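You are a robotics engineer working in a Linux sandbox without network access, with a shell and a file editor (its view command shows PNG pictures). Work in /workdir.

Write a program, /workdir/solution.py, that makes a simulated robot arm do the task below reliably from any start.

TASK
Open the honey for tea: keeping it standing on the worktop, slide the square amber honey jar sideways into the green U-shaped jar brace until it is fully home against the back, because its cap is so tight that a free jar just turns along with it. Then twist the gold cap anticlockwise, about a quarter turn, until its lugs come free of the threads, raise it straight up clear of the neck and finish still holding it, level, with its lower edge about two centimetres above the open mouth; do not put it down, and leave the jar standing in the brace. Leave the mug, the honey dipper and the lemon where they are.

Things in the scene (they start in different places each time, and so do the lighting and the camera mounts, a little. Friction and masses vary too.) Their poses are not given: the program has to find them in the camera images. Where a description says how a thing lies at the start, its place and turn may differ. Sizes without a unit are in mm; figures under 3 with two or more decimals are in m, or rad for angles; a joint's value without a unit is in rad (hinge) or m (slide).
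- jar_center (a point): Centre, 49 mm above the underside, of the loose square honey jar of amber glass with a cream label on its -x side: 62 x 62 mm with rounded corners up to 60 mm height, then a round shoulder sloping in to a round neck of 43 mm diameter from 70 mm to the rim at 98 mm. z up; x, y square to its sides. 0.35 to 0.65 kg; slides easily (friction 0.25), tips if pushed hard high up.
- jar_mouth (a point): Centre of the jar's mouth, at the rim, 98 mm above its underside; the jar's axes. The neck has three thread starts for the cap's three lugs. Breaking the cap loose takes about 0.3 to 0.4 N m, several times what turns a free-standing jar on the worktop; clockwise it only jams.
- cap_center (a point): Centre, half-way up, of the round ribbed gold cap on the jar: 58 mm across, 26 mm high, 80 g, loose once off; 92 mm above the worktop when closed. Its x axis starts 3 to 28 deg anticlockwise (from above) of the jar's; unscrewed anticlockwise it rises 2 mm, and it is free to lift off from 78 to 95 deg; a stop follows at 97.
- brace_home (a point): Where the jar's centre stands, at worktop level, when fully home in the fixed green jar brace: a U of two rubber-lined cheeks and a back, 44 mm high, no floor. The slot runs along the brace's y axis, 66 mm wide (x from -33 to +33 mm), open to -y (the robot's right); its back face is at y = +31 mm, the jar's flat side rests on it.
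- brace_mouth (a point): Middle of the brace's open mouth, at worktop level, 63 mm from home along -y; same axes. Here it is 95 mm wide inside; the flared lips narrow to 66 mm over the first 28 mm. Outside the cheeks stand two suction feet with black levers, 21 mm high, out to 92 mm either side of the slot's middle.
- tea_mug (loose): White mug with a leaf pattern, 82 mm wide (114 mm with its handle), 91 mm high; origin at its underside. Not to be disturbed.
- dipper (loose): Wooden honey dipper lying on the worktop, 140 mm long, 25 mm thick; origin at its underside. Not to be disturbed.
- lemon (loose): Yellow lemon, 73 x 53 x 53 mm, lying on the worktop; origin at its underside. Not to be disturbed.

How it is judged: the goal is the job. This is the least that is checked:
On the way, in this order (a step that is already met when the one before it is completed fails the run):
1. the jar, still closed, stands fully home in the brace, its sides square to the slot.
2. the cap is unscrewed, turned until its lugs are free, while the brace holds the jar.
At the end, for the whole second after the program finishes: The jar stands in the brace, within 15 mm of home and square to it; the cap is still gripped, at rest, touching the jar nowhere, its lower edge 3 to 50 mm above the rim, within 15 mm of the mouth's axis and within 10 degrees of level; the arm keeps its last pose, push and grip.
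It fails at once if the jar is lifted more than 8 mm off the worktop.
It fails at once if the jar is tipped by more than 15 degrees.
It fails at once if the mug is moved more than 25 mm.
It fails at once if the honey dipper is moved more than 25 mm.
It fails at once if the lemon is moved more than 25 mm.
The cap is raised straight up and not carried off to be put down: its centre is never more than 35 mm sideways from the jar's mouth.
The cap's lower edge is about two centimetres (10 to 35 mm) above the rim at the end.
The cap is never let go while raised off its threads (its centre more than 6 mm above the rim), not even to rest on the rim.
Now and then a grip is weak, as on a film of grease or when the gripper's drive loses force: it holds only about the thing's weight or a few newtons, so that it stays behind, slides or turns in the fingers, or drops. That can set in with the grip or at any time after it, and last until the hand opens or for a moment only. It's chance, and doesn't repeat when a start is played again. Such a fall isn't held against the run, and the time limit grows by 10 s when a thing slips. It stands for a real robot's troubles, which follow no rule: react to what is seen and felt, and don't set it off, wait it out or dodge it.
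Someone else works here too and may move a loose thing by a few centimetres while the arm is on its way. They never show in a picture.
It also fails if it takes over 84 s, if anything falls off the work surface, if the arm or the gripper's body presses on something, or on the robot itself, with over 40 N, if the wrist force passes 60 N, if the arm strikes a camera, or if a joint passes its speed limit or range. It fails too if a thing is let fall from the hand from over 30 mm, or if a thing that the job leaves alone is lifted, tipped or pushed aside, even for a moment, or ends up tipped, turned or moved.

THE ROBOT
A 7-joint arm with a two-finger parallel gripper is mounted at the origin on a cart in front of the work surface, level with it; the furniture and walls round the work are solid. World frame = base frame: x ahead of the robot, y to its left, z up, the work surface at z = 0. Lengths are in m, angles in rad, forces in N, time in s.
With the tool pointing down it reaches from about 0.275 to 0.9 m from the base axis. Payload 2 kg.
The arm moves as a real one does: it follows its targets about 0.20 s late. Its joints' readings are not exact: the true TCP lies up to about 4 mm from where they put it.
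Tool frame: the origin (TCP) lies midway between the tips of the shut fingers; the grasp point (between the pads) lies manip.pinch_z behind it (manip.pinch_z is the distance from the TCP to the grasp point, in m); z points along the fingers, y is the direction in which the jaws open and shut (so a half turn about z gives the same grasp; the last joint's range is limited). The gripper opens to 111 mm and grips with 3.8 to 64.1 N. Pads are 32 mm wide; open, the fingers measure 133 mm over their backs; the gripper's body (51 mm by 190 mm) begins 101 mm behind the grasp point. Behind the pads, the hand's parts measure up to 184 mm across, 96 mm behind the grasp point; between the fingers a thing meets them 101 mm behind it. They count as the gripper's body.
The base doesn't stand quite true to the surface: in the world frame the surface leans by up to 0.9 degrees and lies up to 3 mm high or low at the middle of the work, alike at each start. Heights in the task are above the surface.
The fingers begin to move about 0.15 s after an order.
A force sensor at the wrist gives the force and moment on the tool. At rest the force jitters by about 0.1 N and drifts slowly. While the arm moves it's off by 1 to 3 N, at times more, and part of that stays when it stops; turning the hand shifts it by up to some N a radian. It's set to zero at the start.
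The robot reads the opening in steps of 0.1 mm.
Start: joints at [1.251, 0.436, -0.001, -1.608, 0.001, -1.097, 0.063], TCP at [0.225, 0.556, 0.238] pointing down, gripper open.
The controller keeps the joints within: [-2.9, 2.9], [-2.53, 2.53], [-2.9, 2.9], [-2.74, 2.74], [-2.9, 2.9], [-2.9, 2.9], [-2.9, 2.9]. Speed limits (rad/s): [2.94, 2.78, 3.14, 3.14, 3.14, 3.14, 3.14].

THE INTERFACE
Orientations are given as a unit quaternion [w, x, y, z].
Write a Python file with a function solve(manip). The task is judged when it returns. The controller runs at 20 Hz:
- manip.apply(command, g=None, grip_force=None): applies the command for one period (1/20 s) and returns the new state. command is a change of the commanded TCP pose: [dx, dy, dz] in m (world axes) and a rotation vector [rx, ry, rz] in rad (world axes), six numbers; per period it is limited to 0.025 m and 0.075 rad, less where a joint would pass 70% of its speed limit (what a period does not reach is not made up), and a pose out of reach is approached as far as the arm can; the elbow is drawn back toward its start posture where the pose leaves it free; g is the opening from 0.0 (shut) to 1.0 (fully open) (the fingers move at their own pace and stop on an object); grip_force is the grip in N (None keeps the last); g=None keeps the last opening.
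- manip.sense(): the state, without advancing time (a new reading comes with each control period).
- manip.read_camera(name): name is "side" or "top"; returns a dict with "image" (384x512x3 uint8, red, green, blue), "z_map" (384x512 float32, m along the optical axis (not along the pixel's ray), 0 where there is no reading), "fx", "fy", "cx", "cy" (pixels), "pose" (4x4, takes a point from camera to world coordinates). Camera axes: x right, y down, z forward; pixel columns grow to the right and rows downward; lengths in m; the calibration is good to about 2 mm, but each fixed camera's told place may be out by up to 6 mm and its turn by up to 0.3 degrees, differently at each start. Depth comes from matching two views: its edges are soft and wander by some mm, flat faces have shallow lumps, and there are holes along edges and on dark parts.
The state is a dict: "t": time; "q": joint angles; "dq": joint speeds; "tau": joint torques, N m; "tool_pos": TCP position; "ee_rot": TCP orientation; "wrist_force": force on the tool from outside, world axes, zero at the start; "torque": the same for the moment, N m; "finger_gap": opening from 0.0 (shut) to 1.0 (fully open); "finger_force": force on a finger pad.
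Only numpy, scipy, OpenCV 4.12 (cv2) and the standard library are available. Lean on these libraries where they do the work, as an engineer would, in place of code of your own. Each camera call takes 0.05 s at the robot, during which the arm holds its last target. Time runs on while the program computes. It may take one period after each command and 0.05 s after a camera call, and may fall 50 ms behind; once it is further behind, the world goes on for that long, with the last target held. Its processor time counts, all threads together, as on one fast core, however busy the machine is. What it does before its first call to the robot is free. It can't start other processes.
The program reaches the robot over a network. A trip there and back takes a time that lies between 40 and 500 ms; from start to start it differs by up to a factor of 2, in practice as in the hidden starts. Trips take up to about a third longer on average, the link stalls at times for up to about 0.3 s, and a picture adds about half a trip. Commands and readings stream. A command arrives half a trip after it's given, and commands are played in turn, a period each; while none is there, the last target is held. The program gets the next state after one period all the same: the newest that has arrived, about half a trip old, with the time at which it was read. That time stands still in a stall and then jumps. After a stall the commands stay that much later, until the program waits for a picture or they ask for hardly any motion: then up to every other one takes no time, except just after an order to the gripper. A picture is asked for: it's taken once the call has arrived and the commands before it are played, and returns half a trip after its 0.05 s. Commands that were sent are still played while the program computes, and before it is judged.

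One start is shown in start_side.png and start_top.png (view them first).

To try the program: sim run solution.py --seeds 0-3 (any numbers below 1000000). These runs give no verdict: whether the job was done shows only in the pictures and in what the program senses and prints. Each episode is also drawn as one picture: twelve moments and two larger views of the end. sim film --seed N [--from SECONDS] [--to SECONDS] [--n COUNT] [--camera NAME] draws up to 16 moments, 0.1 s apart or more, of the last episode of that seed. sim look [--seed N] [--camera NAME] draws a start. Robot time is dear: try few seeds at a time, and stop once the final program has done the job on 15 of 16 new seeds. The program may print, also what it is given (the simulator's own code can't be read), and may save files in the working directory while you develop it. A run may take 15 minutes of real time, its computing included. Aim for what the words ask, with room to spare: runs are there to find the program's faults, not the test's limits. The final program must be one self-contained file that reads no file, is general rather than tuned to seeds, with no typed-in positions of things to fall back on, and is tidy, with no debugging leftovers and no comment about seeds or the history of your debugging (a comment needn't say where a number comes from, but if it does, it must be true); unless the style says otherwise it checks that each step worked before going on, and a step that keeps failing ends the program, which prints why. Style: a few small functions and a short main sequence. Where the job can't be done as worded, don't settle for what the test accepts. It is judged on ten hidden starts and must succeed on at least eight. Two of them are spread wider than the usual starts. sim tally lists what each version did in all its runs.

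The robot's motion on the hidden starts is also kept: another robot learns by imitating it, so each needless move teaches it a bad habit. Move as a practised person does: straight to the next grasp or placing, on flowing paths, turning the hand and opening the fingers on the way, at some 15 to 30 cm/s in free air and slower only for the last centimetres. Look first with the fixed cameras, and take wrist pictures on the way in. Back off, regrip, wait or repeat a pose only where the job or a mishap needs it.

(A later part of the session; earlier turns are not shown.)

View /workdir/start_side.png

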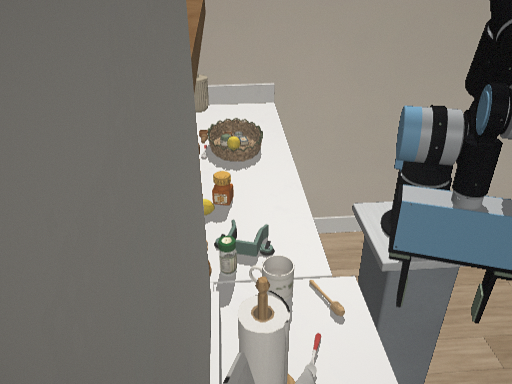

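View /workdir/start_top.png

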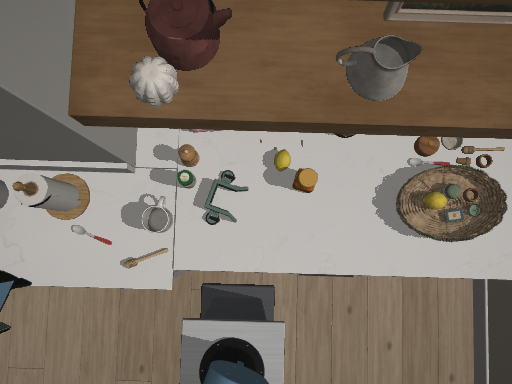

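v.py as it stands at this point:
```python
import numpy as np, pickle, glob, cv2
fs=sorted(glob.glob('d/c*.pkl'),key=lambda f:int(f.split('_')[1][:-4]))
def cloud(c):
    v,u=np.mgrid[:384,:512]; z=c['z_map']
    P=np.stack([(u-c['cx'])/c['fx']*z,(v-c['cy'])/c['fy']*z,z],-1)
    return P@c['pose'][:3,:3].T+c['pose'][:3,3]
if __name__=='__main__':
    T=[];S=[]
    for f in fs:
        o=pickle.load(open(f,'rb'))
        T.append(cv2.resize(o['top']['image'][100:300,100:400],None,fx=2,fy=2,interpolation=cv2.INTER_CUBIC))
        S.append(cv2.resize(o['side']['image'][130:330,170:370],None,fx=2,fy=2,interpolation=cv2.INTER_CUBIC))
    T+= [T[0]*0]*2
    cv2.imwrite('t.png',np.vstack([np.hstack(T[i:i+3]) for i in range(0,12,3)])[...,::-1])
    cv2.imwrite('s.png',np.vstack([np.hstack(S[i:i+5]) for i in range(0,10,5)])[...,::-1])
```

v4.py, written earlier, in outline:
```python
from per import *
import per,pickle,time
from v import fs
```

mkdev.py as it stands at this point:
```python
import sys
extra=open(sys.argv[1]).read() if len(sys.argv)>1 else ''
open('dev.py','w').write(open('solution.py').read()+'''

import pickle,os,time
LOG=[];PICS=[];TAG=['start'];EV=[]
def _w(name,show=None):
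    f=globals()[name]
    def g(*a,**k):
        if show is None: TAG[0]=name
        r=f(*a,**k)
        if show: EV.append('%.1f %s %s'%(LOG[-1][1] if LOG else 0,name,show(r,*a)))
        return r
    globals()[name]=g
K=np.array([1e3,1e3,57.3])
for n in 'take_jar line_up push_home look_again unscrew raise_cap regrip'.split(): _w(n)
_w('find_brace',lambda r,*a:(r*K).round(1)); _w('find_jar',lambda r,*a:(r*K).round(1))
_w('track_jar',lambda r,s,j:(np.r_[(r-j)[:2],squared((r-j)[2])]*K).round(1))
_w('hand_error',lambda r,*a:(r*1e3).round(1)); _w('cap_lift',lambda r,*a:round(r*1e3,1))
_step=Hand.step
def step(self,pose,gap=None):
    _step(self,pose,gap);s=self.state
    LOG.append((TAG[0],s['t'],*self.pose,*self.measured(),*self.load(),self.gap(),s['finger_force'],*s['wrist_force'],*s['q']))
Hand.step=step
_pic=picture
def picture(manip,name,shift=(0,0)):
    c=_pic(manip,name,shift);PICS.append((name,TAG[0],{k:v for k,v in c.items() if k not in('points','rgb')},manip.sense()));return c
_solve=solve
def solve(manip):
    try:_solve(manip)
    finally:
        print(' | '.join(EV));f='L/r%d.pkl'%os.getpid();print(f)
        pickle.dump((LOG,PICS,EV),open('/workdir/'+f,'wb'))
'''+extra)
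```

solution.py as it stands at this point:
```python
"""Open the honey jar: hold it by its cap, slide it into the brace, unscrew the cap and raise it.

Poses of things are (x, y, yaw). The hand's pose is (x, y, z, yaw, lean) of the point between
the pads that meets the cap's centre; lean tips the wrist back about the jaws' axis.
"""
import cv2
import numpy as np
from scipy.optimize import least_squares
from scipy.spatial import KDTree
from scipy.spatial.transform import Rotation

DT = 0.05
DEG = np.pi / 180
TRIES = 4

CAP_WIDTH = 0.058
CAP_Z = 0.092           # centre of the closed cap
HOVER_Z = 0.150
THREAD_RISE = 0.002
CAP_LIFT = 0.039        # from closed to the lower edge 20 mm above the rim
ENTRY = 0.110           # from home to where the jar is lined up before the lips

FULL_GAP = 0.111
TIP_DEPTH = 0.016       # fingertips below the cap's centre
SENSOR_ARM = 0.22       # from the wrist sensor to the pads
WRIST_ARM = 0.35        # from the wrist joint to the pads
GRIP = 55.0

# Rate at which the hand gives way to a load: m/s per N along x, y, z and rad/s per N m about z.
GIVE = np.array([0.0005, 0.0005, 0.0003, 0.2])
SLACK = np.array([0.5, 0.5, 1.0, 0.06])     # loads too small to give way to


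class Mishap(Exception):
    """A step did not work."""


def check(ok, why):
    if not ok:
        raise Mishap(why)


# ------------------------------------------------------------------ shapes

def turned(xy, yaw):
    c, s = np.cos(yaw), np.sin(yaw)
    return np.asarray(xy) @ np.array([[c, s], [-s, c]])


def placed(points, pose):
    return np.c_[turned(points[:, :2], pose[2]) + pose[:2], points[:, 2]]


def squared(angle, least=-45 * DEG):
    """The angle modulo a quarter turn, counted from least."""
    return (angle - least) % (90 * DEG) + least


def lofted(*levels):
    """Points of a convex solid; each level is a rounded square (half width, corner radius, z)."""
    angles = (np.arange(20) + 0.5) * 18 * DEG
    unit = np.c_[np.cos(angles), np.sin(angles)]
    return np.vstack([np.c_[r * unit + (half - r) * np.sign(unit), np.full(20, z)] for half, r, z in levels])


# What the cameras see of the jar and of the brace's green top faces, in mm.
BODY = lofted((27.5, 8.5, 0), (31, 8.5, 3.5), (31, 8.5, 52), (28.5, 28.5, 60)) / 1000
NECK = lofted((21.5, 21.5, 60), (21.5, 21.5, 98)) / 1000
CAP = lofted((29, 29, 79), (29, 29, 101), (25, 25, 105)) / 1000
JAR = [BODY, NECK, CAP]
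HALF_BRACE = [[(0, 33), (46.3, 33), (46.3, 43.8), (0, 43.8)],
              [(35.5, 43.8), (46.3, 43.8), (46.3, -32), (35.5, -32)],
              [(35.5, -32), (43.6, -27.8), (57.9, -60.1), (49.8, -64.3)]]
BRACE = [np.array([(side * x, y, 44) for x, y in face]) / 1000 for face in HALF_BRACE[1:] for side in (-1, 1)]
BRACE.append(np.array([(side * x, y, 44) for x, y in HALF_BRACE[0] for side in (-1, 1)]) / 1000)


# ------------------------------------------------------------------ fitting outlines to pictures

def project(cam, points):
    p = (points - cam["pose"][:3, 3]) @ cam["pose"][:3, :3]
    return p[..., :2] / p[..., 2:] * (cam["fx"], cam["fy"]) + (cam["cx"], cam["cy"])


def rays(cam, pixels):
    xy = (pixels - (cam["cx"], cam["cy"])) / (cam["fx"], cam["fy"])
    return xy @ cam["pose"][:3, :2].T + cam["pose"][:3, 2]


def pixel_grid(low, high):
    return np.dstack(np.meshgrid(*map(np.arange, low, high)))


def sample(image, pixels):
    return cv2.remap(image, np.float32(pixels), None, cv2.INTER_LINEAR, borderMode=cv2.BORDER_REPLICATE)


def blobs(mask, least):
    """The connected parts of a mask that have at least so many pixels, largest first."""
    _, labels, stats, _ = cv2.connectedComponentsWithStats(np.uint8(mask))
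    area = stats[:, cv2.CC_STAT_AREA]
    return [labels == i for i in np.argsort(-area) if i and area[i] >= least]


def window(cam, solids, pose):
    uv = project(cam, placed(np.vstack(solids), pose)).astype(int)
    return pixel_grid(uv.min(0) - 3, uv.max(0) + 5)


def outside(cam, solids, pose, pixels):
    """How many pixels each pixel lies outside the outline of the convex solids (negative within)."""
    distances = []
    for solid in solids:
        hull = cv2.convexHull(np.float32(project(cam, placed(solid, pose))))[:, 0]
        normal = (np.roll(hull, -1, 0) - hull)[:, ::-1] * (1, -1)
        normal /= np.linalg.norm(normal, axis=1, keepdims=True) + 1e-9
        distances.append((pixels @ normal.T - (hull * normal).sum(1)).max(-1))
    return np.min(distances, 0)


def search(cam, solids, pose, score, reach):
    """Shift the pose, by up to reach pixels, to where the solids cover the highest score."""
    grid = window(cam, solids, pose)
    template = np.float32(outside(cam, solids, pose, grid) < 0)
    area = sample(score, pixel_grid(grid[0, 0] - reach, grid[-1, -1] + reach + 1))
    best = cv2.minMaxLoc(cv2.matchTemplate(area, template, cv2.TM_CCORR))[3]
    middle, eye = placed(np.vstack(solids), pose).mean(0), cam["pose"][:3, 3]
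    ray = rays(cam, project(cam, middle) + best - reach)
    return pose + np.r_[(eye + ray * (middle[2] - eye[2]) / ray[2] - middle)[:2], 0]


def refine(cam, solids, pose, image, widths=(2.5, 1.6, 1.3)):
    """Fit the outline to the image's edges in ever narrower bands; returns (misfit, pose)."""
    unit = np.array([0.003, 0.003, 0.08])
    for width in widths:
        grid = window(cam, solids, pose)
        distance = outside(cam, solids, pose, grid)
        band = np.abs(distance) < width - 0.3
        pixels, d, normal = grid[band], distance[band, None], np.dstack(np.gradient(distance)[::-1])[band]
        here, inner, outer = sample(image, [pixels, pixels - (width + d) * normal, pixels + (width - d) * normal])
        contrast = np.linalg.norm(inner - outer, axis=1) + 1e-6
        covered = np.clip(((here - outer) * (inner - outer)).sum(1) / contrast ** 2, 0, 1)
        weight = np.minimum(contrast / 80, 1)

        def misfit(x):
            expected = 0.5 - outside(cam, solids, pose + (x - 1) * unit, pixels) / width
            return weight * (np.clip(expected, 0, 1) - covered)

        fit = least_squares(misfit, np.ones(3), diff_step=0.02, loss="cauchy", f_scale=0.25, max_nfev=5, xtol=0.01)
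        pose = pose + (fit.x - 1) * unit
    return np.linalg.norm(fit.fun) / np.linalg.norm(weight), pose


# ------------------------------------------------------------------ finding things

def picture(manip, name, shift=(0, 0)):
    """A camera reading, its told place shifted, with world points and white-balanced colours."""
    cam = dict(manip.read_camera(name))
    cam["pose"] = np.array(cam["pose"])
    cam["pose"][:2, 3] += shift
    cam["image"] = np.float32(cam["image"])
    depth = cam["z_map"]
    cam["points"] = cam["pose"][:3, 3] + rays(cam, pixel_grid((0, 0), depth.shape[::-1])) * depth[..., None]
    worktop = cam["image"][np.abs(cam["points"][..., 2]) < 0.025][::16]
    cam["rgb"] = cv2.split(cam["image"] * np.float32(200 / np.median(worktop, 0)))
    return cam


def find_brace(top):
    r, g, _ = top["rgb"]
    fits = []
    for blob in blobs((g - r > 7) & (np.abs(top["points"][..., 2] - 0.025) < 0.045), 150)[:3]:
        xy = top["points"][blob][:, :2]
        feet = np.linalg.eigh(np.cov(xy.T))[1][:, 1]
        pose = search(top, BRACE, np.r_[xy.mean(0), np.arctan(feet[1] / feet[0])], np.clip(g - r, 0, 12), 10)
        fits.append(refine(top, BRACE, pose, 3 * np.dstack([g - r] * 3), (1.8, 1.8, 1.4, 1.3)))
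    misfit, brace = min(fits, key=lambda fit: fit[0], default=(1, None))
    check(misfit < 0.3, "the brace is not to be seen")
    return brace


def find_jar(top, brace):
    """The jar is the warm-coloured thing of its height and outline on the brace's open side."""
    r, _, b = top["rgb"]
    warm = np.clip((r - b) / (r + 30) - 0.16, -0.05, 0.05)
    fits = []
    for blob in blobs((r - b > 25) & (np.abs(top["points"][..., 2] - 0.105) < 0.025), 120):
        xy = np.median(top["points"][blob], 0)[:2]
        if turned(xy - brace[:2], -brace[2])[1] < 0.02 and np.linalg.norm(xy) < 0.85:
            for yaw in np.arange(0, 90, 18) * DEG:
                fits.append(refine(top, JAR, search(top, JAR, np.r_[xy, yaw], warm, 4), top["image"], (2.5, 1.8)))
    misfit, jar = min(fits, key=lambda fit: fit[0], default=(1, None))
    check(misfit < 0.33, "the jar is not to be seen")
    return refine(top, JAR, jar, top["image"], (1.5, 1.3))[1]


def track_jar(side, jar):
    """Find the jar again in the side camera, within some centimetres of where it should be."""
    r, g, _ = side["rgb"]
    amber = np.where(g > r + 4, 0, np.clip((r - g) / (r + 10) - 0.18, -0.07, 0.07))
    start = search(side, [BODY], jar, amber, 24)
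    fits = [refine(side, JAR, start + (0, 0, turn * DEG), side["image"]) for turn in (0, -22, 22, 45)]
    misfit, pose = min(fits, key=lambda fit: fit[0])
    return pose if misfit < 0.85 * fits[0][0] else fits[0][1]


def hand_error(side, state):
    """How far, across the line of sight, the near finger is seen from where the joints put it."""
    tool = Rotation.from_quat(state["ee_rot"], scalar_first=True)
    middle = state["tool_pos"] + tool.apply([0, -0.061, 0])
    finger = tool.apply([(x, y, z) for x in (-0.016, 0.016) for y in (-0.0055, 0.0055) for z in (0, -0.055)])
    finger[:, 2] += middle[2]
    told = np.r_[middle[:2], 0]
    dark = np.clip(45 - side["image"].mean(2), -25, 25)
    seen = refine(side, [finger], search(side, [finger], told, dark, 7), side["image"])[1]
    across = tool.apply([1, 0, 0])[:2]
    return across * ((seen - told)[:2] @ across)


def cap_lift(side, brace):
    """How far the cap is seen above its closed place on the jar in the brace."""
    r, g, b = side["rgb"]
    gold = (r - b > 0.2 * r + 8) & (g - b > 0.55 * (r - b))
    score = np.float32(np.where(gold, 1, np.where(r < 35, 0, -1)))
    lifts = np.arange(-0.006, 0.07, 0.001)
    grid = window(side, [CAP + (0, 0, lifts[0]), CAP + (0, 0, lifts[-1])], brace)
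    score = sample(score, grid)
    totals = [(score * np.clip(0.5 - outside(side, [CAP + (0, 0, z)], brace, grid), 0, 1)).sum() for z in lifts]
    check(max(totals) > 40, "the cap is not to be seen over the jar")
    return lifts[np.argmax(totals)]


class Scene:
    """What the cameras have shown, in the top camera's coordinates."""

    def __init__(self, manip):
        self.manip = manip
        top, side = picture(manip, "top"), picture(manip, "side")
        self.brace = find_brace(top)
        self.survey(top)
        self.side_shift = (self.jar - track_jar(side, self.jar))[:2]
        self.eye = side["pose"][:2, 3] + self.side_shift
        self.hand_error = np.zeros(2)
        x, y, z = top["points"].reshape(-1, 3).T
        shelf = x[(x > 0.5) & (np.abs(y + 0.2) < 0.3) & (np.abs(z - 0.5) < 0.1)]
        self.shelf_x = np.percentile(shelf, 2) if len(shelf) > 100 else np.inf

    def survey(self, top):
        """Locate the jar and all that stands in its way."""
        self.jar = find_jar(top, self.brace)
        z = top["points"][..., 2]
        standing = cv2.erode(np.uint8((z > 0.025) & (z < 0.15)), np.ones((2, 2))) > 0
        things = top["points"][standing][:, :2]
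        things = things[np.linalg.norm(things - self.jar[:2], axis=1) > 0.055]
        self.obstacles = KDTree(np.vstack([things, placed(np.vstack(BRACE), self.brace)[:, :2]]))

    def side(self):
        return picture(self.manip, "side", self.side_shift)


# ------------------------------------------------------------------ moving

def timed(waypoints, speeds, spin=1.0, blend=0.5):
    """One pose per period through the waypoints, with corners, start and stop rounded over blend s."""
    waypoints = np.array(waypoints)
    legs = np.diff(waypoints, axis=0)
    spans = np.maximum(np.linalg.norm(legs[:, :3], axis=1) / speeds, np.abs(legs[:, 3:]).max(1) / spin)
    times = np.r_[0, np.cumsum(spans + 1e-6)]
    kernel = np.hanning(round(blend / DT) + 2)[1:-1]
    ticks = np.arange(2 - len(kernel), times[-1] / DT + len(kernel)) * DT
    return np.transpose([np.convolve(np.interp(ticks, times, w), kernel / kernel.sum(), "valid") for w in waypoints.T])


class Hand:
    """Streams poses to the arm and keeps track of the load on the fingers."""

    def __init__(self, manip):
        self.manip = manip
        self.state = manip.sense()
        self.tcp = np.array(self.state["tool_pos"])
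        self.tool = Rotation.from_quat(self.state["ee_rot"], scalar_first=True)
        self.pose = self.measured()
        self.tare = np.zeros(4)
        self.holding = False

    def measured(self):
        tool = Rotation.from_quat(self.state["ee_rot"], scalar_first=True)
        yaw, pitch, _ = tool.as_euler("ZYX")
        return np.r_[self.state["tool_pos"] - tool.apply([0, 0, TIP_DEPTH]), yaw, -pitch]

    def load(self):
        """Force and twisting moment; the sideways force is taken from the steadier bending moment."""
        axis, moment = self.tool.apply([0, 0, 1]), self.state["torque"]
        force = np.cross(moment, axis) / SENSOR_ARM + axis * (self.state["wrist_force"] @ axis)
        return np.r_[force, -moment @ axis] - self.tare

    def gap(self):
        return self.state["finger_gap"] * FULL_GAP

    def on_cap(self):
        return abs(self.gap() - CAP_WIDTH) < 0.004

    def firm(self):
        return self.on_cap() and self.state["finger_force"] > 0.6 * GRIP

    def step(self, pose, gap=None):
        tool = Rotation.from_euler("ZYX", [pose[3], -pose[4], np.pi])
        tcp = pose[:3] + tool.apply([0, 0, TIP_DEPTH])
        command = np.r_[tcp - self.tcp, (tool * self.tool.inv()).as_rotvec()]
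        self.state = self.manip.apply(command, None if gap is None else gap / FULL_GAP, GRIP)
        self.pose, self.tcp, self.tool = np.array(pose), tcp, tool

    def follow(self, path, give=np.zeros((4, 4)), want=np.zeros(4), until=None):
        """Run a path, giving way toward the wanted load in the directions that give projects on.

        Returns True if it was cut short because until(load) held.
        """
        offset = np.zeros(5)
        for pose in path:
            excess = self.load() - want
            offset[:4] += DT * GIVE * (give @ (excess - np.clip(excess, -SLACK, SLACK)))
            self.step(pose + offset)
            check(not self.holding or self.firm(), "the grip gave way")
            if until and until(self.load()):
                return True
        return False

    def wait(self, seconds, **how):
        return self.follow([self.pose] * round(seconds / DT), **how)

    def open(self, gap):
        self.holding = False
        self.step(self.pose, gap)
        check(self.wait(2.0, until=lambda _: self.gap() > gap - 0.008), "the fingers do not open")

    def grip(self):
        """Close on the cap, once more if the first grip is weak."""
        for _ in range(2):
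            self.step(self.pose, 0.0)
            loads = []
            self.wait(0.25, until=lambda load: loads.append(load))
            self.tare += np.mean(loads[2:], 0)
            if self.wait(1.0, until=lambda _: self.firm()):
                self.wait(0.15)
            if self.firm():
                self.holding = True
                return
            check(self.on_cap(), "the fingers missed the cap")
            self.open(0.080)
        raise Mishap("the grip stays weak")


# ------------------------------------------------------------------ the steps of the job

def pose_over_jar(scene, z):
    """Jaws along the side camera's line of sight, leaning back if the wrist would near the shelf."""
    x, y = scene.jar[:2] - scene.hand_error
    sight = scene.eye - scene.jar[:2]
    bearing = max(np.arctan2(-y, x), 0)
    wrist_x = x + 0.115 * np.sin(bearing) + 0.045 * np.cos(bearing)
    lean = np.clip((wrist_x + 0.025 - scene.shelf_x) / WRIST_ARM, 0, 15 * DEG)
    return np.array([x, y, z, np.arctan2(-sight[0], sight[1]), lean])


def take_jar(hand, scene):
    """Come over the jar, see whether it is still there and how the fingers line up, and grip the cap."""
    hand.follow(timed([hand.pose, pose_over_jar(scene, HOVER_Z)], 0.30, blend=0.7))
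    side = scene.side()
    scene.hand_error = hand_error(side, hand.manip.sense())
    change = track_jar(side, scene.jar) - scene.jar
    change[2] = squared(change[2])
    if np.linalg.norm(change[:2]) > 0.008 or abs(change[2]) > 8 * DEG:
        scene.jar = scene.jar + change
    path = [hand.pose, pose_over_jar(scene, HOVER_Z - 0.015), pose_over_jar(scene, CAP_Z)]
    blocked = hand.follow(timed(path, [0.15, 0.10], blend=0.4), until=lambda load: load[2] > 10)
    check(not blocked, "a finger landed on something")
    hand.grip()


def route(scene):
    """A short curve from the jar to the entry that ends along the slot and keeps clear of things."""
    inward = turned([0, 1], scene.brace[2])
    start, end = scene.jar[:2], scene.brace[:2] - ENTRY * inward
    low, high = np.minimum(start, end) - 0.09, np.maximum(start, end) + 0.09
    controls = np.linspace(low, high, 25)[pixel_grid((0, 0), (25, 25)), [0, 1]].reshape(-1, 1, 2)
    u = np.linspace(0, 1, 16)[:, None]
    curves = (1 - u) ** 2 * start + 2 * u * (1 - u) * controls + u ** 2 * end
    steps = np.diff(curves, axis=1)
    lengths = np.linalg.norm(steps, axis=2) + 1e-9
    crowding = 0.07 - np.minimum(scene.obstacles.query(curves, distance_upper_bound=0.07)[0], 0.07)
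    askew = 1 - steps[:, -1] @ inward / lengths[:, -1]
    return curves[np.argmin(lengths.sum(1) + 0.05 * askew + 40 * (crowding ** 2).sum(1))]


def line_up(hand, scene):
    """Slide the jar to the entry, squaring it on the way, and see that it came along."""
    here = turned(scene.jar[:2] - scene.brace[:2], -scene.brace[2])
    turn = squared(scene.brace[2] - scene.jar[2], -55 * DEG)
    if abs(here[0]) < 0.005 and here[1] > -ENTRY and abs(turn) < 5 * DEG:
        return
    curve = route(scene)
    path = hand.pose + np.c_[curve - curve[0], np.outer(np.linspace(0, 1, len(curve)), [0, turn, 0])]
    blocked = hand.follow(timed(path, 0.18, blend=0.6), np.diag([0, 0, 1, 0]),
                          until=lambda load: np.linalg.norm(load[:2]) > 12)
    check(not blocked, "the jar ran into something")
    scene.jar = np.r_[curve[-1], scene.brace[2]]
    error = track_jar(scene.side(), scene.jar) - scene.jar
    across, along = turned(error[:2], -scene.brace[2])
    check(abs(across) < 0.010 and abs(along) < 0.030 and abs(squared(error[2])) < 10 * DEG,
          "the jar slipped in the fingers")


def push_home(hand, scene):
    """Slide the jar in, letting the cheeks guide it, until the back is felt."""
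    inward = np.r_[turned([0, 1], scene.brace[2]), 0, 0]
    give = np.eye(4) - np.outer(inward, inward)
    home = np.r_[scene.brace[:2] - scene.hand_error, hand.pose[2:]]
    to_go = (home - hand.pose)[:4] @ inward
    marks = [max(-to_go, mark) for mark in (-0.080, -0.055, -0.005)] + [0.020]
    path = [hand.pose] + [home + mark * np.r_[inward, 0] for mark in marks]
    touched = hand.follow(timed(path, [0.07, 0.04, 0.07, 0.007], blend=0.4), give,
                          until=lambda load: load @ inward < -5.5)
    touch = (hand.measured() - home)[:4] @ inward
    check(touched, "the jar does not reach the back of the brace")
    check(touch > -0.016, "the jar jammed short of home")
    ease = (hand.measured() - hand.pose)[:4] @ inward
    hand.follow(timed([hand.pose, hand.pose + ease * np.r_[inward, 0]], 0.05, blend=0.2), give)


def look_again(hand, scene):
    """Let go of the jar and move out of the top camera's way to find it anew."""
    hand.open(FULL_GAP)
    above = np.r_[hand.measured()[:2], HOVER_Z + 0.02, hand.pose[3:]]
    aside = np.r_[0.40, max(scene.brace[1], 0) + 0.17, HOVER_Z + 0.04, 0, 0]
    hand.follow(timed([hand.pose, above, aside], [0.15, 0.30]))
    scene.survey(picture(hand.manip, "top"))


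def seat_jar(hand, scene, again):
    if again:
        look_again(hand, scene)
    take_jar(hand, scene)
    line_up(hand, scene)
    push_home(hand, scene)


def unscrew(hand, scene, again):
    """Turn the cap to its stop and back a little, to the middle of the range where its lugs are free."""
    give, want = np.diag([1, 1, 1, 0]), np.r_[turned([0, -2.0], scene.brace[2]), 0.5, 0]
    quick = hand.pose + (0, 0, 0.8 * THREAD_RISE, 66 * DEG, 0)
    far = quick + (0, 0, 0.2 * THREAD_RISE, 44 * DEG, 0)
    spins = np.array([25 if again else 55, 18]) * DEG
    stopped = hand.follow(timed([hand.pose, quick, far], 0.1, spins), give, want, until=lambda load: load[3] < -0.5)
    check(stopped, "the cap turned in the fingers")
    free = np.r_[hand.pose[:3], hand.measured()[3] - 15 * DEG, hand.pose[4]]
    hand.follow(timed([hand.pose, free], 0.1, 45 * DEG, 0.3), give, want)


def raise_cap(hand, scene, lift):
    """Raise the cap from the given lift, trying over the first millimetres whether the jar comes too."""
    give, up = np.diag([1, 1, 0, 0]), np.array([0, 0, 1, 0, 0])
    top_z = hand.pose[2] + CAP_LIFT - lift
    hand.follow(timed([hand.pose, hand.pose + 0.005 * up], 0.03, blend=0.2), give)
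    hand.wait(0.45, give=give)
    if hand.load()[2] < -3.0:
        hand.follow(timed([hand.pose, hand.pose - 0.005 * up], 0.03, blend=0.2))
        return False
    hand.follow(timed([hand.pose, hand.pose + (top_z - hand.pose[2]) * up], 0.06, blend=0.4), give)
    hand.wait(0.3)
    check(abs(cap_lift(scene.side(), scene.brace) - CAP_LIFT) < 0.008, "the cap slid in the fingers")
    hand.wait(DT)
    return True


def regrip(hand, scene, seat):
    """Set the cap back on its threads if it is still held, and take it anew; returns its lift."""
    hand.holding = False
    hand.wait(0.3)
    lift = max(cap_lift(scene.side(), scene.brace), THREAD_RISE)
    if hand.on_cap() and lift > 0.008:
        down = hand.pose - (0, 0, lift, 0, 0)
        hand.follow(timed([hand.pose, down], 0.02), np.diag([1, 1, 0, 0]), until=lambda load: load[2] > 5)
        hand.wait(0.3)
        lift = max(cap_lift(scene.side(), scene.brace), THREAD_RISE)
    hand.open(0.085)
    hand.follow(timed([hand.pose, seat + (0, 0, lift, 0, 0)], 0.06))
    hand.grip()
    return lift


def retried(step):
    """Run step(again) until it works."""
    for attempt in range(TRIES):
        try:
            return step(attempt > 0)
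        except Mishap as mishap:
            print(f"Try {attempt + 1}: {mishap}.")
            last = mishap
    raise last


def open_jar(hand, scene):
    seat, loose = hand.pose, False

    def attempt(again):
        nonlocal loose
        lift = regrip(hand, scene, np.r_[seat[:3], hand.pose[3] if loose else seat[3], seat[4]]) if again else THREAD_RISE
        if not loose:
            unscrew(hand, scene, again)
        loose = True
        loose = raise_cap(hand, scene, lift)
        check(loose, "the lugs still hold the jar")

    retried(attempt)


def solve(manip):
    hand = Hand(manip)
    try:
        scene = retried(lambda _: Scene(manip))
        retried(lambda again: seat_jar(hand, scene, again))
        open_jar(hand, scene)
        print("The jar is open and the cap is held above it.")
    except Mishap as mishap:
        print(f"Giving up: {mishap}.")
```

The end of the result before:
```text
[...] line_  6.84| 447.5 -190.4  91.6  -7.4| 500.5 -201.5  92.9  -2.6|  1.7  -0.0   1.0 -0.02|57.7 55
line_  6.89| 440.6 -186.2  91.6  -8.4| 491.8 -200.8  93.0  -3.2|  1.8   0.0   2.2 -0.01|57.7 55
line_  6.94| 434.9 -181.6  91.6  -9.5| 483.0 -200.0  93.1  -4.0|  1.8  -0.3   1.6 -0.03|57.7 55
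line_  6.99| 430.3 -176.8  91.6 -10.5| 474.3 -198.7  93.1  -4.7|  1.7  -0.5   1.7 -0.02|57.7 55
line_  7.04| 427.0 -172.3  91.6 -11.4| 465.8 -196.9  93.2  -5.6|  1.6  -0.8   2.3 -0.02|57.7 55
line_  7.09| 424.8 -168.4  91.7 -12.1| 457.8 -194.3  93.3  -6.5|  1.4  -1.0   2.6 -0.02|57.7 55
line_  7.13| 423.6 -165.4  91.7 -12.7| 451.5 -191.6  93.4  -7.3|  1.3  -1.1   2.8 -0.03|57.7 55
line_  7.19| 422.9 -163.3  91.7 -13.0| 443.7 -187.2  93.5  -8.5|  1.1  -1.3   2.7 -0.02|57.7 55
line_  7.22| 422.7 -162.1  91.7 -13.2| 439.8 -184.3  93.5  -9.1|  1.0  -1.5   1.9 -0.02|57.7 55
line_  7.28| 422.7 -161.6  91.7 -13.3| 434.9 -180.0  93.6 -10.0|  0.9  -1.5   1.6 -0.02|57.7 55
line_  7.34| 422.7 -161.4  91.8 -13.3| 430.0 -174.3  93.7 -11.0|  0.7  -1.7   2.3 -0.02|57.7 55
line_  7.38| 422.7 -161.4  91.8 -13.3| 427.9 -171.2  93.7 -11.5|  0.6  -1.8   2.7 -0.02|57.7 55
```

```bash
cd /workdir; cat > v8.py <<'E'
from solution import *
import pickle
from v import fs
from v4 import draw
class M:
    def __init__(s,o):s.o=o
    def read_camera(s,n):return s.o[n]
    def sense(s):return s.o['s']
SOL=[np.vstack([f,f*(1,1,0)]) for f in BRACE];R=[];K=[1e3,1e3,57.3]
for f in fs:
    sc=Scene(M(pickle.load(open(f,'rb'))));s=sc.side()
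    e,p=refine(s,SOL,sc.brace,s['image'],(3,2.5,1.6,1.3))
    r,g,b=s['rgb'];e2,p2=refine(s,SOL,sc.brace,np.dstack([np.minimum(r,130)]*3),(3,2.5,1.6,1.3))
    print(((p-sc.brace)*K).round(1),e.round(2),((p2-sc.brace)*K).round(1),e2.round(2),sc.shelf_x)
    s['image']=np.uint8(s['image']);R.append(draw(s,SOL,p,5,42))
cv2.imwrite('t.png',np.vstack([np.hstack(R[:5]),np.hstack(R[5:])])[...,::-1])
E
python v8.py
```

View /workdir/t.png

```text
[ 0.4 -7.1  0.5] 0.25 [ 0.7 -3.3  0.2] 0.38 0.6479292234468746
[0.4 6.2 0.4] 0.23 [ 0.9  4.9 -0.4] 0.28 0.640385336942206
[-3.7 -7.   0.5] 0.24 [-4.7 -9.8  1. ] 0.24 0.6388251327240471
[2.1 5.5 0.2] 0.25 [ 2.7  6.8 -0.1] 0.31 0.6451069714204564
[-0.1 -4.3  0.5] 0.28 [-1.3 -7.1  0.6] 0.3 0.6481326993932349
[-0.5  1.5 -0.2] 0.24 [-1.8 -4.   0.4] 0.26 0.6431828468589594
[ 1.5 -0.4 -0.3] 0.25 [ 0.7 -2.9 -0.5] 0.29 0.6436367164633594
[ 0.3 -0.5  0.6] 0.26 [0.9 0.1 0.5] 0.35 0.6419285069226501
[-0.4  2.4  0.8] 0.22 [ 0.2 -1.7 -0.1] 0.24 0.6432246100325805
[ 0.3 -6.   0.1] 0.25 [ 0.5 -8.7 -0. ] 0.27 0.6500422746956911
```

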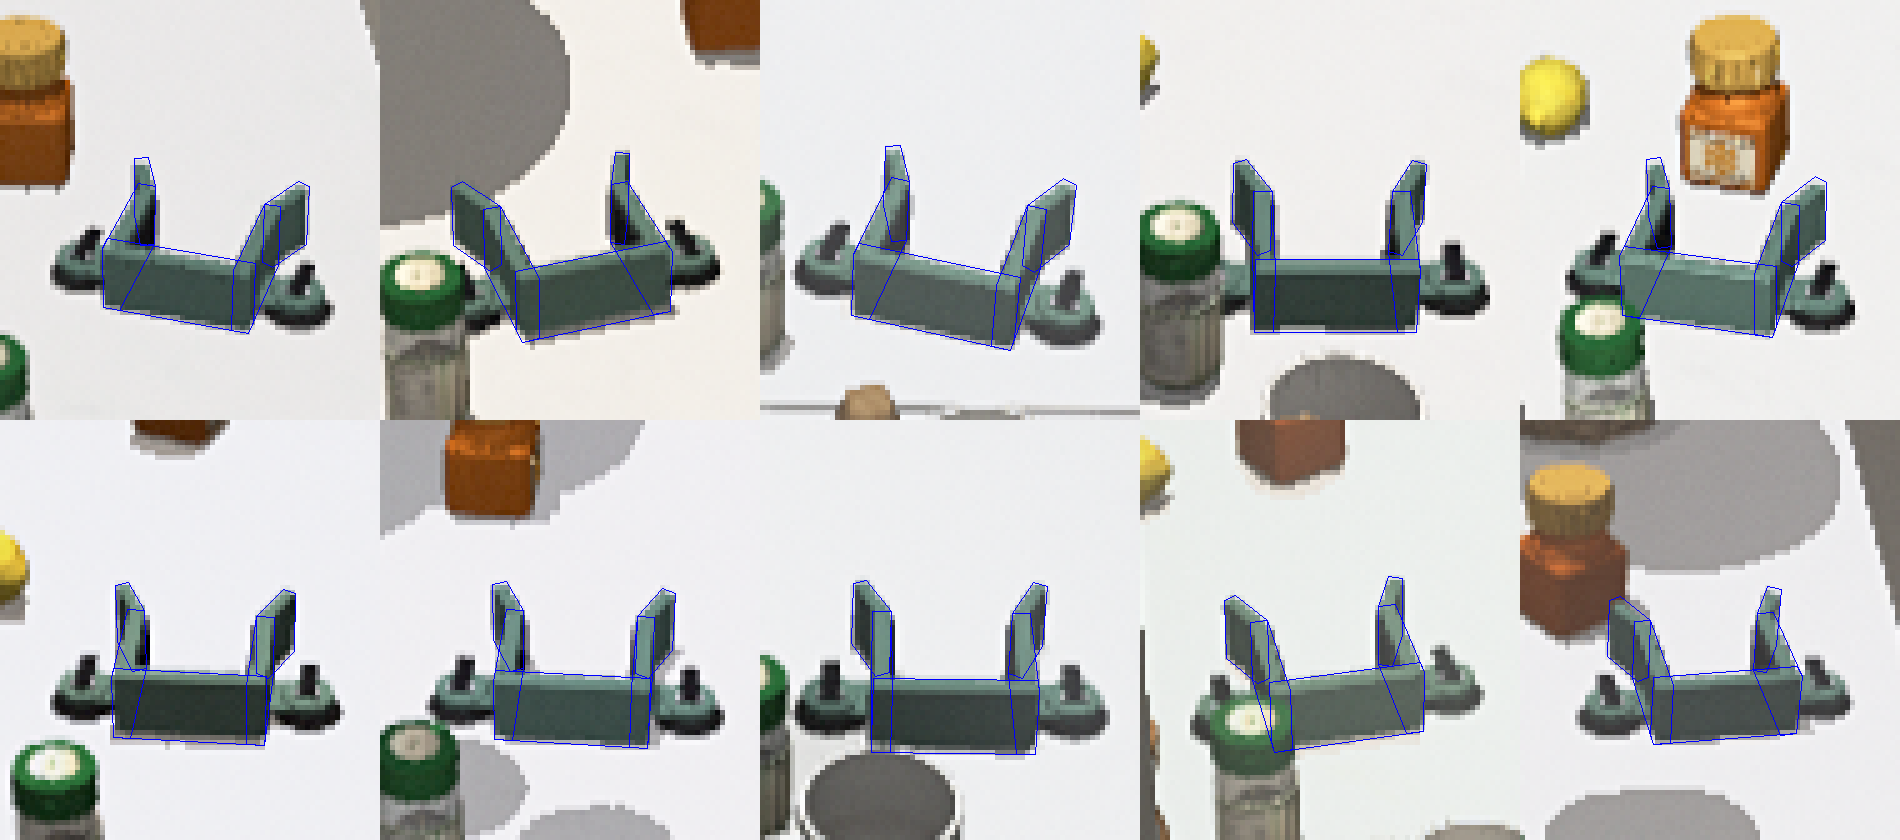

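```bash
cd /workdir; cp solution.py old1.py; python - <<'E'
s=open('solution.py').read()
def rep(a,b):
    global s
    assert s.count(a)==1,a
    s=s.replace(a,b)
def between(a,b,new):
    global s
    i=s.index(a);j=s.index(b,i) if b else len(s)
    s=s[:i]+new+s[j:]
between('"""Open the honey','import cv2','''"""Open the honey jar: slide it into the brace by its sides, shift up to the cap, unscrew and raise it.

Poses of things are (x, y, yaw). The hand's pose is (x, y, z, yaw, lean) of a point between the
pads; the jaws lie along y at yaw 0, and lean tips the wrist back about the jaws' axis.
"""
''')
between('CAP_WIDTH = ','# Rate at which','''JAR_WIDTH, CAP_WIDTH = 0.062, 0.058
BODY_Z, CAP_Z, HOVER_Z = 0.050, 0.092, 0.145    # heights of the hand
THREAD_RISE = 0.002
CAP_LIFT = 0.039        # from closed to the lower edge 20 mm above the rim
ENTRY = -0.110          # along the slot from home: where the jar is lined up before the lips
HANDOVER = -0.032       # and where the leading finger leaves the slot, short of the back

FULL_GAP = 0.111
FINGER = (0.032, 0.011)     # width and thickness
TIP_DEPTH = 0.016           # from the hand's point to the fingertips
SENSOR_ARM = 0.22           # from the wrist sensor to the pads
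WRIST_ARM = 0.35            # from the wrist joint to the pads
GRIP = 40.0

''')
between('HALF_BRACE =','# ------------------------------------------------------------------ fitting','''CHEEK = [(35.5, 43.8), (46.3, 43.8), (46.3, -32), (35.5, -32)]
LIP = [(35.5, -32), (43.6, -27.8), (57.9, -60.1), (49.8, -64.3)]
BACK = [(0, 33), (46.3, 33), (46.3, 43.8), (0, 43.8)]
BRACE_TOP = [np.array([(side * x, y, 44) for x, y in face for side in sides]) / 1000
             for face, sides in [(CHEEK, [1]), (CHEEK, [-1]), (LIP, [1]), (LIP, [-1]), (BACK, [1, -1])]]
BRACE = [np.vstack([face, face * (1, 1, 0)]) for face in BRACE_TOP]


''')
rep("# What the cameras see of the jar and of the brace's green top faces, in mm.","# What the cameras see of the jar and of the brace's green walls, in mm.")
rep("pose = search(top, BRACE,","pose = search(top, BRACE_TOP,")
rep("refine(top, BRACE, pose","refine(top, BRACE_TOP, pose")
rep('''    template = np.float32(outside(cam, solids, pose, grid) < 0)
''','''    distance = outside(cam, solids, pose, grid)
    template = np.float32(1.3 * (distance < 0) - 0.3 * (distance < 2))
''')
rep('''to where the solids cover the highest score."""''','''to where the score is high inside the outline and low around it."""''')
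rep('''    cam = dict(manip.read_camera(name))
''','''    cam = dict(manip.read_camera(name), state=manip.sense())
''')
rep("np.where(g > r + 4, 0, np.clip","np.where((g > r + 4) | (r < 25), 0, np.clip")
between('def hand_error','def cap_lift','''def across_sight(side, xy):
    """The level direction at xy that the side camera measures best."""
    sight = side["pose"][:2, 3] - xy
    return turned(sight / np.linalg.norm(sight), -90 * DEG)


def hand_error(side):
    """How far, across the line of sight, the near finger is seen from where the joints put it."""
    state = side["state"]
    tool = Rotation.from_quat(state["ee_rot"], scalar_first=True)
    jaw = tool.apply([0, (state["finger_gap"] * FULL_GAP + FINGER[1]) / 2, 0])
    tip = state["tool_pos"] + jaw * np.sign(jaw @ (side["pose"][:3, 3] - state["tool_pos"]))
    box = [(x * FINGER[0], y * FINGER[1], z) for x in (-0.5, 0.5) for y in (-0.5, 0.5) for z in (0, -0.045)]
    finger, told = [tool.apply(box) + (0, 0, tip[2])], np.r_[tip[:2], 0]
    dark = np.clip(35 - side["image"].max(2), -20, 20)
    seen = refine(side, finger, search(side, finger, told, dark, 7), side["image"])[1]
    across = across_sight(side, tip[:2])
    return across * ((seen - told)[:2] @ across)


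''')
between('class Scene','# ------------------------------------------------------------------ moving','''class Scene:
    """What the cameras have shown, in the top camera's coordinates.

    The side camera's place is corrected so that it agrees, once at the jar and once at the brace.
    """

    def __init__(self, manip):
        top, side = picture(manip, "top"), picture(manip, "side")
        self.brace = find_brace(top)
        self.survey(top)
        self.shift_at_jar = (self.jar - track_jar(side, self.jar))[:2]
        seen = refine(side, BRACE, self.brace - np.r_[self.shift_at_jar, 0], side["image"], (3, 2.5, 1.6, 1.3))[1]
        self.shift_at_brace = (self.brace - seen)[:2]
        x, y, z = top["points"].reshape(-1, 3).T
        shelf = x[(x > 0.5) & (np.abs(y + 0.2) < 0.3) & (np.abs(z - 0.5) < 0.1)]
        self.shelf_x = np.percentile(shelf, 2) if len(shelf) > 100 else np.inf

    def survey(self, top):
        """Locate the jar and all that stands in its way."""
        self.jar = find_jar(top, self.brace)
        (r, _, b), z = top["rgb"], top["points"][..., 2]
        standing = cv2.erode(np.uint8(z > 0.025), np.ones((2, 2))) | (r - b > 0.5 * r + 10)
        near = np.linalg.norm(top["points"][..., :2] - (self.jar + self.brace)[:2] / 2, axis=2) < 0.45
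        v, u = np.nonzero(standing & near & (np.abs(z - 0.06) < 0.09))
        things = top["points"][v, u][outside(top, JAR, self.jar, np.c_[u, v]) > 4]
        self.obstacles = KDTree(np.vstack([things, placed(np.vstack(BRACE_TOP), self.brace)])[:, :2])

    def clearance(self, xy, enough):
        return np.minimum(self.obstacles.query(xy, distance_upper_bound=enough)[0], enough)


''')
between('class Hand','','''class Hand:
    """Streams poses to the arm and keeps track of the load on the fingers."""

    def __init__(self, manip):
        self.manip = manip
        self.state = manip.sense()
        self.tcp = np.array(self.state["tool_pos"])
        self.tool = Rotation.from_quat(self.state["ee_rot"], scalar_first=True)
        self.pose = self.measured()
        self.tare = np.zeros(4)
        self.needs_grip = False

    def measured(self, state=None):
        state = state or self.state
        tool = Rotation.from_quat(state["ee_rot"], scalar_first=True)
        yaw, pitch, _ = tool.as_euler("ZYX")
        return np.r_[state["tool_pos"] - tool.apply([0, 0, TIP_DEPTH]), yaw, -pitch]

    def load(self):
        """Force and twisting moment; the sideways force is taken from the steadier bending moment."""
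        axis, moment = self.tool.apply([0, 0, 1]), self.state["torque"]
        force = np.cross(moment, axis) / SENSOR_ARM + axis * (self.state["wrist_force"] @ axis)
        return np.r_[force, -moment @ axis] - self.tare

    def gap(self):
        return self.state["finger_gap"] * FULL_GAP

    def spans(self, width):
        return abs(self.gap() - width) < 0.003

    def holds(self, width):
        return self.spans(width) and self.state["finger_force"] > 0.6 * GRIP

    def step(self, pose, gap=None):
        tool = Rotation.from_euler("ZYX", [pose[3], -pose[4], np.pi])
        tcp = pose[:3] + tool.apply([0, 0, TIP_DEPTH])
        command = np.r_[tcp - self.tcp, (tool * self.tool.inv()).as_rotvec()]
        self.state = self.manip.apply(command, None if gap is None else gap / FULL_GAP, GRIP)
        self.pose, self.tcp, self.tool = np.array(pose), tcp, tool

    def follow(self, path, give=np.zeros((4, 4)), want=np.zeros(4), until=None):
        """Run a path, giving way toward the wanted load in the directions that give projects on.

        Returns True if it was cut short because until(load) held.
        """
        offset = np.zeros(5)
        for pose in path:
            excess = self.load() - want
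            offset[:4] += DT * GIVE * (give @ (excess - np.clip(excess, -SLACK, SLACK)))
            self.step(pose + offset)
            check(not self.needs_grip or self.holds(CAP_WIDTH), "the grip on the cap gave way")
            if until and until(self.load()):
                return True
        return False

    def move(self, waypoints, speeds, spins=1.0, blend=0.5, **how):
        return self.follow(timed([self.pose, *waypoints], speeds, spins, blend), **how)

    def wait(self, seconds, **how):
        return self.follow([self.pose] * round(seconds / DT), **how)

    def open(self, gap):
        self.needs_grip = False
        before = self.gap()
        self.step(self.pose, gap)
        opened = self.wait(1.5, until=lambda _: self.gap() > min(gap - 0.004, before + 0.03))
        check(opened, "the fingers do not open")

    def grip(self, width):
        """Close on a thing, once more if the first grip is weak."""
        for _ in range(2):
            self.step(self.pose, 0.0)
            loads = []
            self.wait(0.2, until=loads.append)
            self.tare += np.mean(loads[1:], 0)
            if self.wait(0.9, until=lambda _: self.holds(width)):
                self.wait(0.1)
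            if self.holds(width):
                return
            check(self.spans(width), f"the fingers closed to {self.gap() * 1000:.0f} mm")
            self.open(width + 0.012)
        raise Mishap("the grip stays weak")


# ------------------------------------------------------------------ bringing the jar into the brace

def plan_grasp(scene, yaw_now):
    """The hand's pose over the jar and its opening: room for the fingers, little turning, clear of the shelf."""
    x, y, jar_yaw = scene.jar
    bearing = max(np.arctan2(-y, x), 0)
    overreach = max(x + 0.115 * np.sin(bearing) + 0.045 * np.cos(bearing) + 0.02 - scene.shelf_x, 0)
    options = []
    for turn in squared(jar_yaw - scene.brace[2], 0) - np.array([0, 90 * DEG]):
        yaw = scene.brace[2] + turn
        lean = overreach / WRIST_ARM / max(np.cos(yaw), 0.1)
        for gap in (0.100, 0.086):
            backs = [(u, side * (gap / 2 + FINGER[1])) for u in np.linspace(-0.5, 0.5, 5) * FINGER[0] for side in (-1, 1)]
            room = scene.clearance(turned(backs, yaw) + (x, y), 0.018).min()
            cost = abs(turn) + 0.1 * abs(yaw - yaw_now) - 200 * room - 40 * gap + 30 * max(lean - 12 * DEG, 0)
            options.append((cost, np.array([x, y, HOVER_Z, yaw, min(lean, 12 * DEG)]), gap))
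    return min(options, key=lambda option: option[0])[1:]


def take_jar(hand, scene):
    """Come over the jar, see whether it is still there and how the fingers line up, and grip its sides."""
    over, gap = plan_grasp(scene, hand.pose[3])
    hand.step(hand.pose, gap)
    hand.move([over], 0.30, blend=0.7)
    side = picture(hand.manip, "side", scene.shift_at_jar)
    change = track_jar(side, scene.jar) - scene.jar
    change[2] = squared(change[2])
    if np.linalg.norm(change[:2]) > 0.008 or abs(change[2]) > 10 * DEG:
        scene.jar = scene.jar + change
        over, gap = plan_grasp(scene, hand.pose[3])
        hand.step(hand.pose, gap)
    over[:2] -= hand_error(side)
    path = [np.r_[over[:2], z, over[3:]] for z in (HOVER_Z - 0.008, BODY_Z + 0.03, BODY_Z)]
    blocked = hand.move(path, [0.15, 0.15, 0.07], blend=0.4, until=lambda load: load[2] > 10)
    check(not blocked, "a finger landed on something")
    hand.grip(JAR_WIDTH)


def route(scene):
    """A short curve from the jar to the entry that ends along the slot and keeps clear of things."""
    inward = turned([0, 1], scene.brace[2])
    start, end = scene.jar[:2], scene.brace[:2] + ENTRY * inward
    low, high = np.minimum(start, end) - 0.09, np.maximum(start, end) + 0.09
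    controls = (low + (high - low) * pixel_grid((0, 0), (25, 25)) / 24).reshape(-1, 1, 2)
    u = np.linspace(0, 1, 16)[:, None]
    curves = (1 - u) ** 2 * start + 2 * u * (1 - u) * controls + u ** 2 * end
    steps = np.diff(curves, axis=1)
    lengths = np.linalg.norm(steps, axis=2) + 1e-9
    crowding = 0.075 - scene.clearance(curves, 0.075)
    askew = 1 - steps[:, -1] @ inward / lengths[:, -1]
    return curves[np.argmin(lengths.sum(1) + 0.03 * askew + 40 * (crowding ** 2).sum(1))]


def line_up(hand, scene):
    """Slide the jar to the entry, squaring it on the way, and see where it is there.

    Returns where the hand's xy would be with the jar at home, gripping as now and centred on the cap.
    """
    curve = route(scene)
    turn = np.outer(np.linspace(0, 1, len(curve)), [0, scene.brace[2] - hand.pose[3], 0])
    blocked = hand.move(hand.pose + np.c_[curve - curve[0], turn], 0.18, blend=0.6, give=np.diag([0, 0, 1, 0]),
                        want=PRESS, until=lambda load: np.linalg.norm(load[:2]) > 12)
    check(not blocked, "the jar ran into something")
    hand.wait(0.1)
    side = picture(hand.manip, "side", scene.shift_at_brace)
    jar = track_jar(side, np.r_[curve[-1], scene.brace[2]])
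    offset = jar[:2] - hand.measured(side["state"])[:2]
    off_centre = (offset - hand_error(side)) @ across_sight(side, jar[:2])
    check(hand.spans(JAR_WIDTH) and abs(off_centre) < 0.014 and np.linalg.norm(offset) < 0.03,
          "the jar slipped in the fingers")
    home = scene.brace[:2] - offset
    return home, home + turned([off_centre, 0], scene.brace[2])


def along_slot(scene, home, distance, z, lean=0.0):
    return np.r_[home + turned([0, distance], scene.brace[2]), z, scene.brace[2], lean]


def slot_axes(scene):
    """The slot's direction as a load, and the projection that gives way across it and in height."""
    inward = np.r_[turned([0, 1], scene.brace[2]), 0, 0]
    return inward, np.diag([1, 1, 1, 0]) - np.outer(inward, inward)


def slide_in(hand, scene, home):
    """Slide the jar between the cheeks; draw it back out if it catches."""
    inward, give = slot_axes(scene)
    path = [along_slot(scene, home, d, hand.pose[2], hand.pose[4]) for d in (-0.085, -0.072, HANDOVER)]
    if hand.move(path, [0.06, 0.05, 0.035], blend=0.4, give=give, want=PRESS,
                 until=lambda load: load @ inward < -11 or not hand.spans(JAR_WIDTH)):
        hand.move([along_slot(scene, home, ENTRY, hand.pose[2], hand.pose[4])], 0.08, blend=0.2, give=give)
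        raise Mishap("the jar caught on the lips")


def look_again(hand, scene):
    """Let go of the jar and move out of the top camera's way to find it anew."""
    hand.open(0.086)
    above = np.r_[hand.measured()[:2], HOVER_Z + 0.01, hand.pose[3:]]
    aside = np.r_[0.40, max(scene.brace[1], 0) + 0.15, HOVER_Z + 0.04, 0, 0]
    hand.move([above - (0, 0, 0.02, 0, 0), above, aside], [0.15, 0.15, 0.30])
    scene.survey(picture(hand.manip, "top"))


def bring_jar(hand, scene, again):
    """Get the jar into the slot and the fingers beside its cap; returns the hand's xy for home."""
    if again:
        look_again(hand, scene)
    take_jar(hand, scene)
    home, cap_home = line_up(hand, scene)
    slide_in(hand, scene, home)
    cap_home = cap_home + hand.pose[:2] - along_slot(scene, home, HANDOVER, 0)[:2]
    hand.open(0.076)
    hand.move([along_slot(scene, cap_home, HANDOVER, hand.pose[2] + CAP_Z - BODY_Z)], 0.12, blend=0.3)
    return cap_home


def push_home(hand, scene, home, again):
    """Grip the cap and push the jar on until the back is felt."""
    inward, give = slot_axes(scene)
    if again:
        hand.open(0.076)
        hand.move([np.r_[hand.measured()[:2], hand.pose[2:]]], 0.05, blend=0.2)
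    hand.grip(CAP_WIDTH)
    hand.needs_grip = True
    start = (hand.pose[:2] - home) @ inward[:2]
    path = [along_slot(scene, home, max(d, start), hand.pose[2]) for d in (-0.006, 0.018)]
    touched = hand.move(path, [0.04, 0.007], blend=0.3, give=give, want=PRESS, until=lambda load: load @ inward < -5.5)
    touch = (hand.measured()[:2] - home) @ inward[:2]
    hand.move([hand.pose + np.r_[inward, 0] * (touch - (hand.pose[:2] - home) @ inward[:2])], 0.05, blend=0.2, give=give)
    check(touched, "the jar does not reach the back of the brace")
    check(touch > -0.014, "the jar sticks short of home")


# ------------------------------------------------------------------ opening it

def unscrew(hand, scene, again):
    """Turn the cap to its stop and back a little, to the middle of the range where its lugs are free."""
    give, want = np.diag([1, 1, 1, 0]), PRESS - 2.0 * slot_axes(scene)[0]
    start = hand.pose
    path = [start + (0, 0, rise * THREAD_RISE, turn * DEG, 0) for rise, turn in ((0.8, 60), (1, 112))]

    def at_stop(load):
        return -load[3] > (0.3 if hand.pose[3] > start[3] + 45 * DEG else 0.6)

    stopped = hand.move(path, 0.1, np.array([22 if again else 55, 16]) * DEG, give=give, want=want, until=at_stop)
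    check(stopped, "the cap turned in the fingers")
    free = np.r_[hand.pose[:3], hand.measured()[3] - 13 * DEG, 0]
    hand.move([free], 0.1, 45 * DEG, 0.3, give=give, want=want)


def raise_cap(hand, scene, lift):
    """Raise the cap from the given lift; returns False if the first millimetres bring the jar along."""
    give, up = np.diag([1, 1, 0, 0]), np.array([0, 0, 1, 0, 0])
    hand.move([hand.pose + 0.005 * up], 0.03, blend=0.2, give=give)
    hand.wait(0.45, give=give)
    if hand.load()[2] < -3.0:
        hand.move([hand.pose - 0.005 * up], 0.03, blend=0.2)
        return False
    hand.move([hand.pose + (CAP_LIFT - lift - 0.005) * up], 0.06, blend=0.4, give=give)
    hand.wait(0.3)
    check(abs(seen_lift(hand, scene) - CAP_LIFT) < 0.008, "the cap slid in the fingers")
    hand.wait(DT)
    return True


def seen_lift(hand, scene):
    return max(cap_lift(picture(hand.manip, "side", scene.shift_at_brace), scene.brace), THREAD_RISE)


def regrip(hand, scene, seat, yaw):
    """Set the cap back on its threads if it is still held, and take it anew; returns its lift."""
    hand.needs_grip = False
    hand.wait(0.3)
    lift = seen_lift(hand, scene)
    if hand.spans(CAP_WIDTH) and lift > 0.008:
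        hand.move([hand.pose - (0, 0, lift, 0, 0)], 0.02, give=np.diag([1, 1, 0, 0]), until=lambda load: load[2] > 5)
        hand.wait(0.3)
        lift = seen_lift(hand, scene)
    hand.open(0.085)
    hand.move([np.r_[seat[:2], seat[2] + lift, yaw, 0]], 0.06)
    hand.grip(CAP_WIDTH)
    hand.needs_grip = True
    return lift


def open_jar(hand, scene):
    seat, loose = hand.pose, False

    def attempt(again):
        nonlocal loose
        lift = regrip(hand, scene, seat, hand.pose[3] if loose else seat[3]) if again else THREAD_RISE
        if not loose:
            unscrew(hand, scene, again)
            loose = True
        loose = raise_cap(hand, scene, lift)
        check(loose, "the lugs still hold the jar")

    retried(attempt)


# ------------------------------------------------------------------ the job

def retried(step):
    """Run step(again) until it works, at most TRIES times."""
    for attempt in range(1, TRIES):
        try:
            return step(attempt > 1)
        except Mishap as mishap:
            print(f"Trying again: {mishap}.")
    return step(True)


def solve(manip):
    hand = Hand(manip)
    try:
        scene = retried(lambda again: Scene(manip))
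        home = retried(lambda again: bring_jar(hand, scene, again))
        retried(lambda again: push_home(hand, scene, home, again))
        open_jar(hand, scene)
        print("The jar is open and the cap is held above it.")
    except Mishap as mishap:
        print(f"Giving up: {mishap}.")
''')
rep("def timed(waypoints, speeds, spin=1.0, blend=0.5):","def timed(waypoints, speeds, spins, blend):")
rep(".max(1) / spin)",".max(1) / spins)")
rep("GIVE = np.array([0.0005, 0.0005, 0.0003, 0.2])","GIVE = np.array([0.0005, 0.0005, 0.0003, 0.2])")
rep("give way to\n","give way to\nPRESS = np.array([0, 0, 1.5, 0])            # keeps the jar on the worktop\n")
open('solution.py','w').write(s)
m=open('mkdev.py').read()
m=m.replace("'take_jar line_up push_home","'take_jar line_up slide_in push_home")
m=m.replace("_w('hand_error'","_w('plan_grasp',lambda r,*a:'%.0f %.1f %.0f'%(r[0][3]/DEG,r[0][4]/DEG,r[1]*1e3));_w('line_up',lambda r,h,s:(turned(r[0]-s.brace[:2],-s.brace[2])*1e3).round(1).tolist()+[round(float(turned(r[1]-r[0],-s.brace[2])[0]*1e3),1)]);_w('push_home',lambda r,h,s,home,a:(turned(h.pose[:2]-home,-s.brace[2])*1e3).round(1));_w('hand_error'")
open('mkdev.py','w').write(m)
E
python mkdev.py; sim run dev.py --seeds 0-2
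```

```text
seed 0: ran (21.33 s, 0.47 s of it while the program computed)
  peaks (forces smoothed over 0.04 s; joint_speed as a share of its limit): {'wrist_N': 15.84, 'joint_speed': 0.26}
  printed:
    The jar is open and the cap is held above it.
    0.0 find_brace [459.4 -57.9 -19.8] | 0.0 find_jar [ 565.6 -203.    84.7] | 0.0 track_jar [-5.2 19.2  0.9] | 0.0 plan_grasp -5 3.1 100 | 4.1 track_jar [ 0.1 -3.   0.6] | 4.1 hand_error [-0.3 -0. ] | 7.9 track_jar [ 2.2 -1.1  3. ] | 7.9 hand_error [ 5.  -0.4] | 7.9 line_up [-0.5, -0.8, -4.4] | 14.1 push_home [ 0.3 -1. ] | 19.6 cap_lift 36.0
    L/r1565.pkl
seed 1: ran (20.67 s, 0.48 s of it while the program computed)
  peaks (forces smoothed over 0.04 s; joint_speed as a share of its limit): {'wrist_N': 14.19, 'joint_speed': 0.32}
  printed:
    The jar is open and the cap is held above it.
    0.0 find_brace [488.6  32.4  15.2] | 0.0 find_jar [ 361.5 -250.9   92.5] | 0.0 track_jar [ 2.1 -9.8 -1.3] | 0.0 plan_grasp 3 0.0 100 | 4.2 track_jar [-0.1 -0.8 -1.3] | 4.2 hand_error [-7.7  1.2] | 8.6 track_jar [-1.2 -3.3 -1.5] | 8.6 hand_error [-4.8  0.1] | 8.6 line_up [9.2, -1.2, -4.4] | 14.2 push_home [ -0.4 -11.8] | 18.9 cap_lift 42.0
    L/r1566.pkl
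seed 2: ran (21.06 s, 0.48 s of it while the program computed)
  peaks (forces smoothed over 0.04 s; joint_speed as a share of its limit): {'wrist_N': 11.93, 'joint_speed': 0.26}
  printed:
    The jar is open and the cap is held above it.
    0.0 find_brace [518.7 -14.7 -16.7] | 0.0 find_jar [ 499.  -144.2  -19.8] | 0.0 track_jar [ 3.5 18.1  2.3] | 0.0 plan_grasp -20 0.0 86 | 3.9 track_jar [-0.  -0.9  2.5] | 3.9 hand_error [ 1.9 -0.1] | 6.9 track_jar [2.3 5.3 2.1] | 6.9 hand_error [ 4.7 -0.2] | 6.9 line_up [-1.9, -5.9, -1.6] | 13.7 push_home [0.6 2.9] | 19.3 cap_lift 38.0
    L/r1569.pkl
seed 0 drawn, picture: /workdir/pics/film_19_0.png
seed 1 drawn, picture: /workdir/pics/film_19_1.png
seed 2 drawn, picture: /workdir/pics/film_19_2.png
3 run
```

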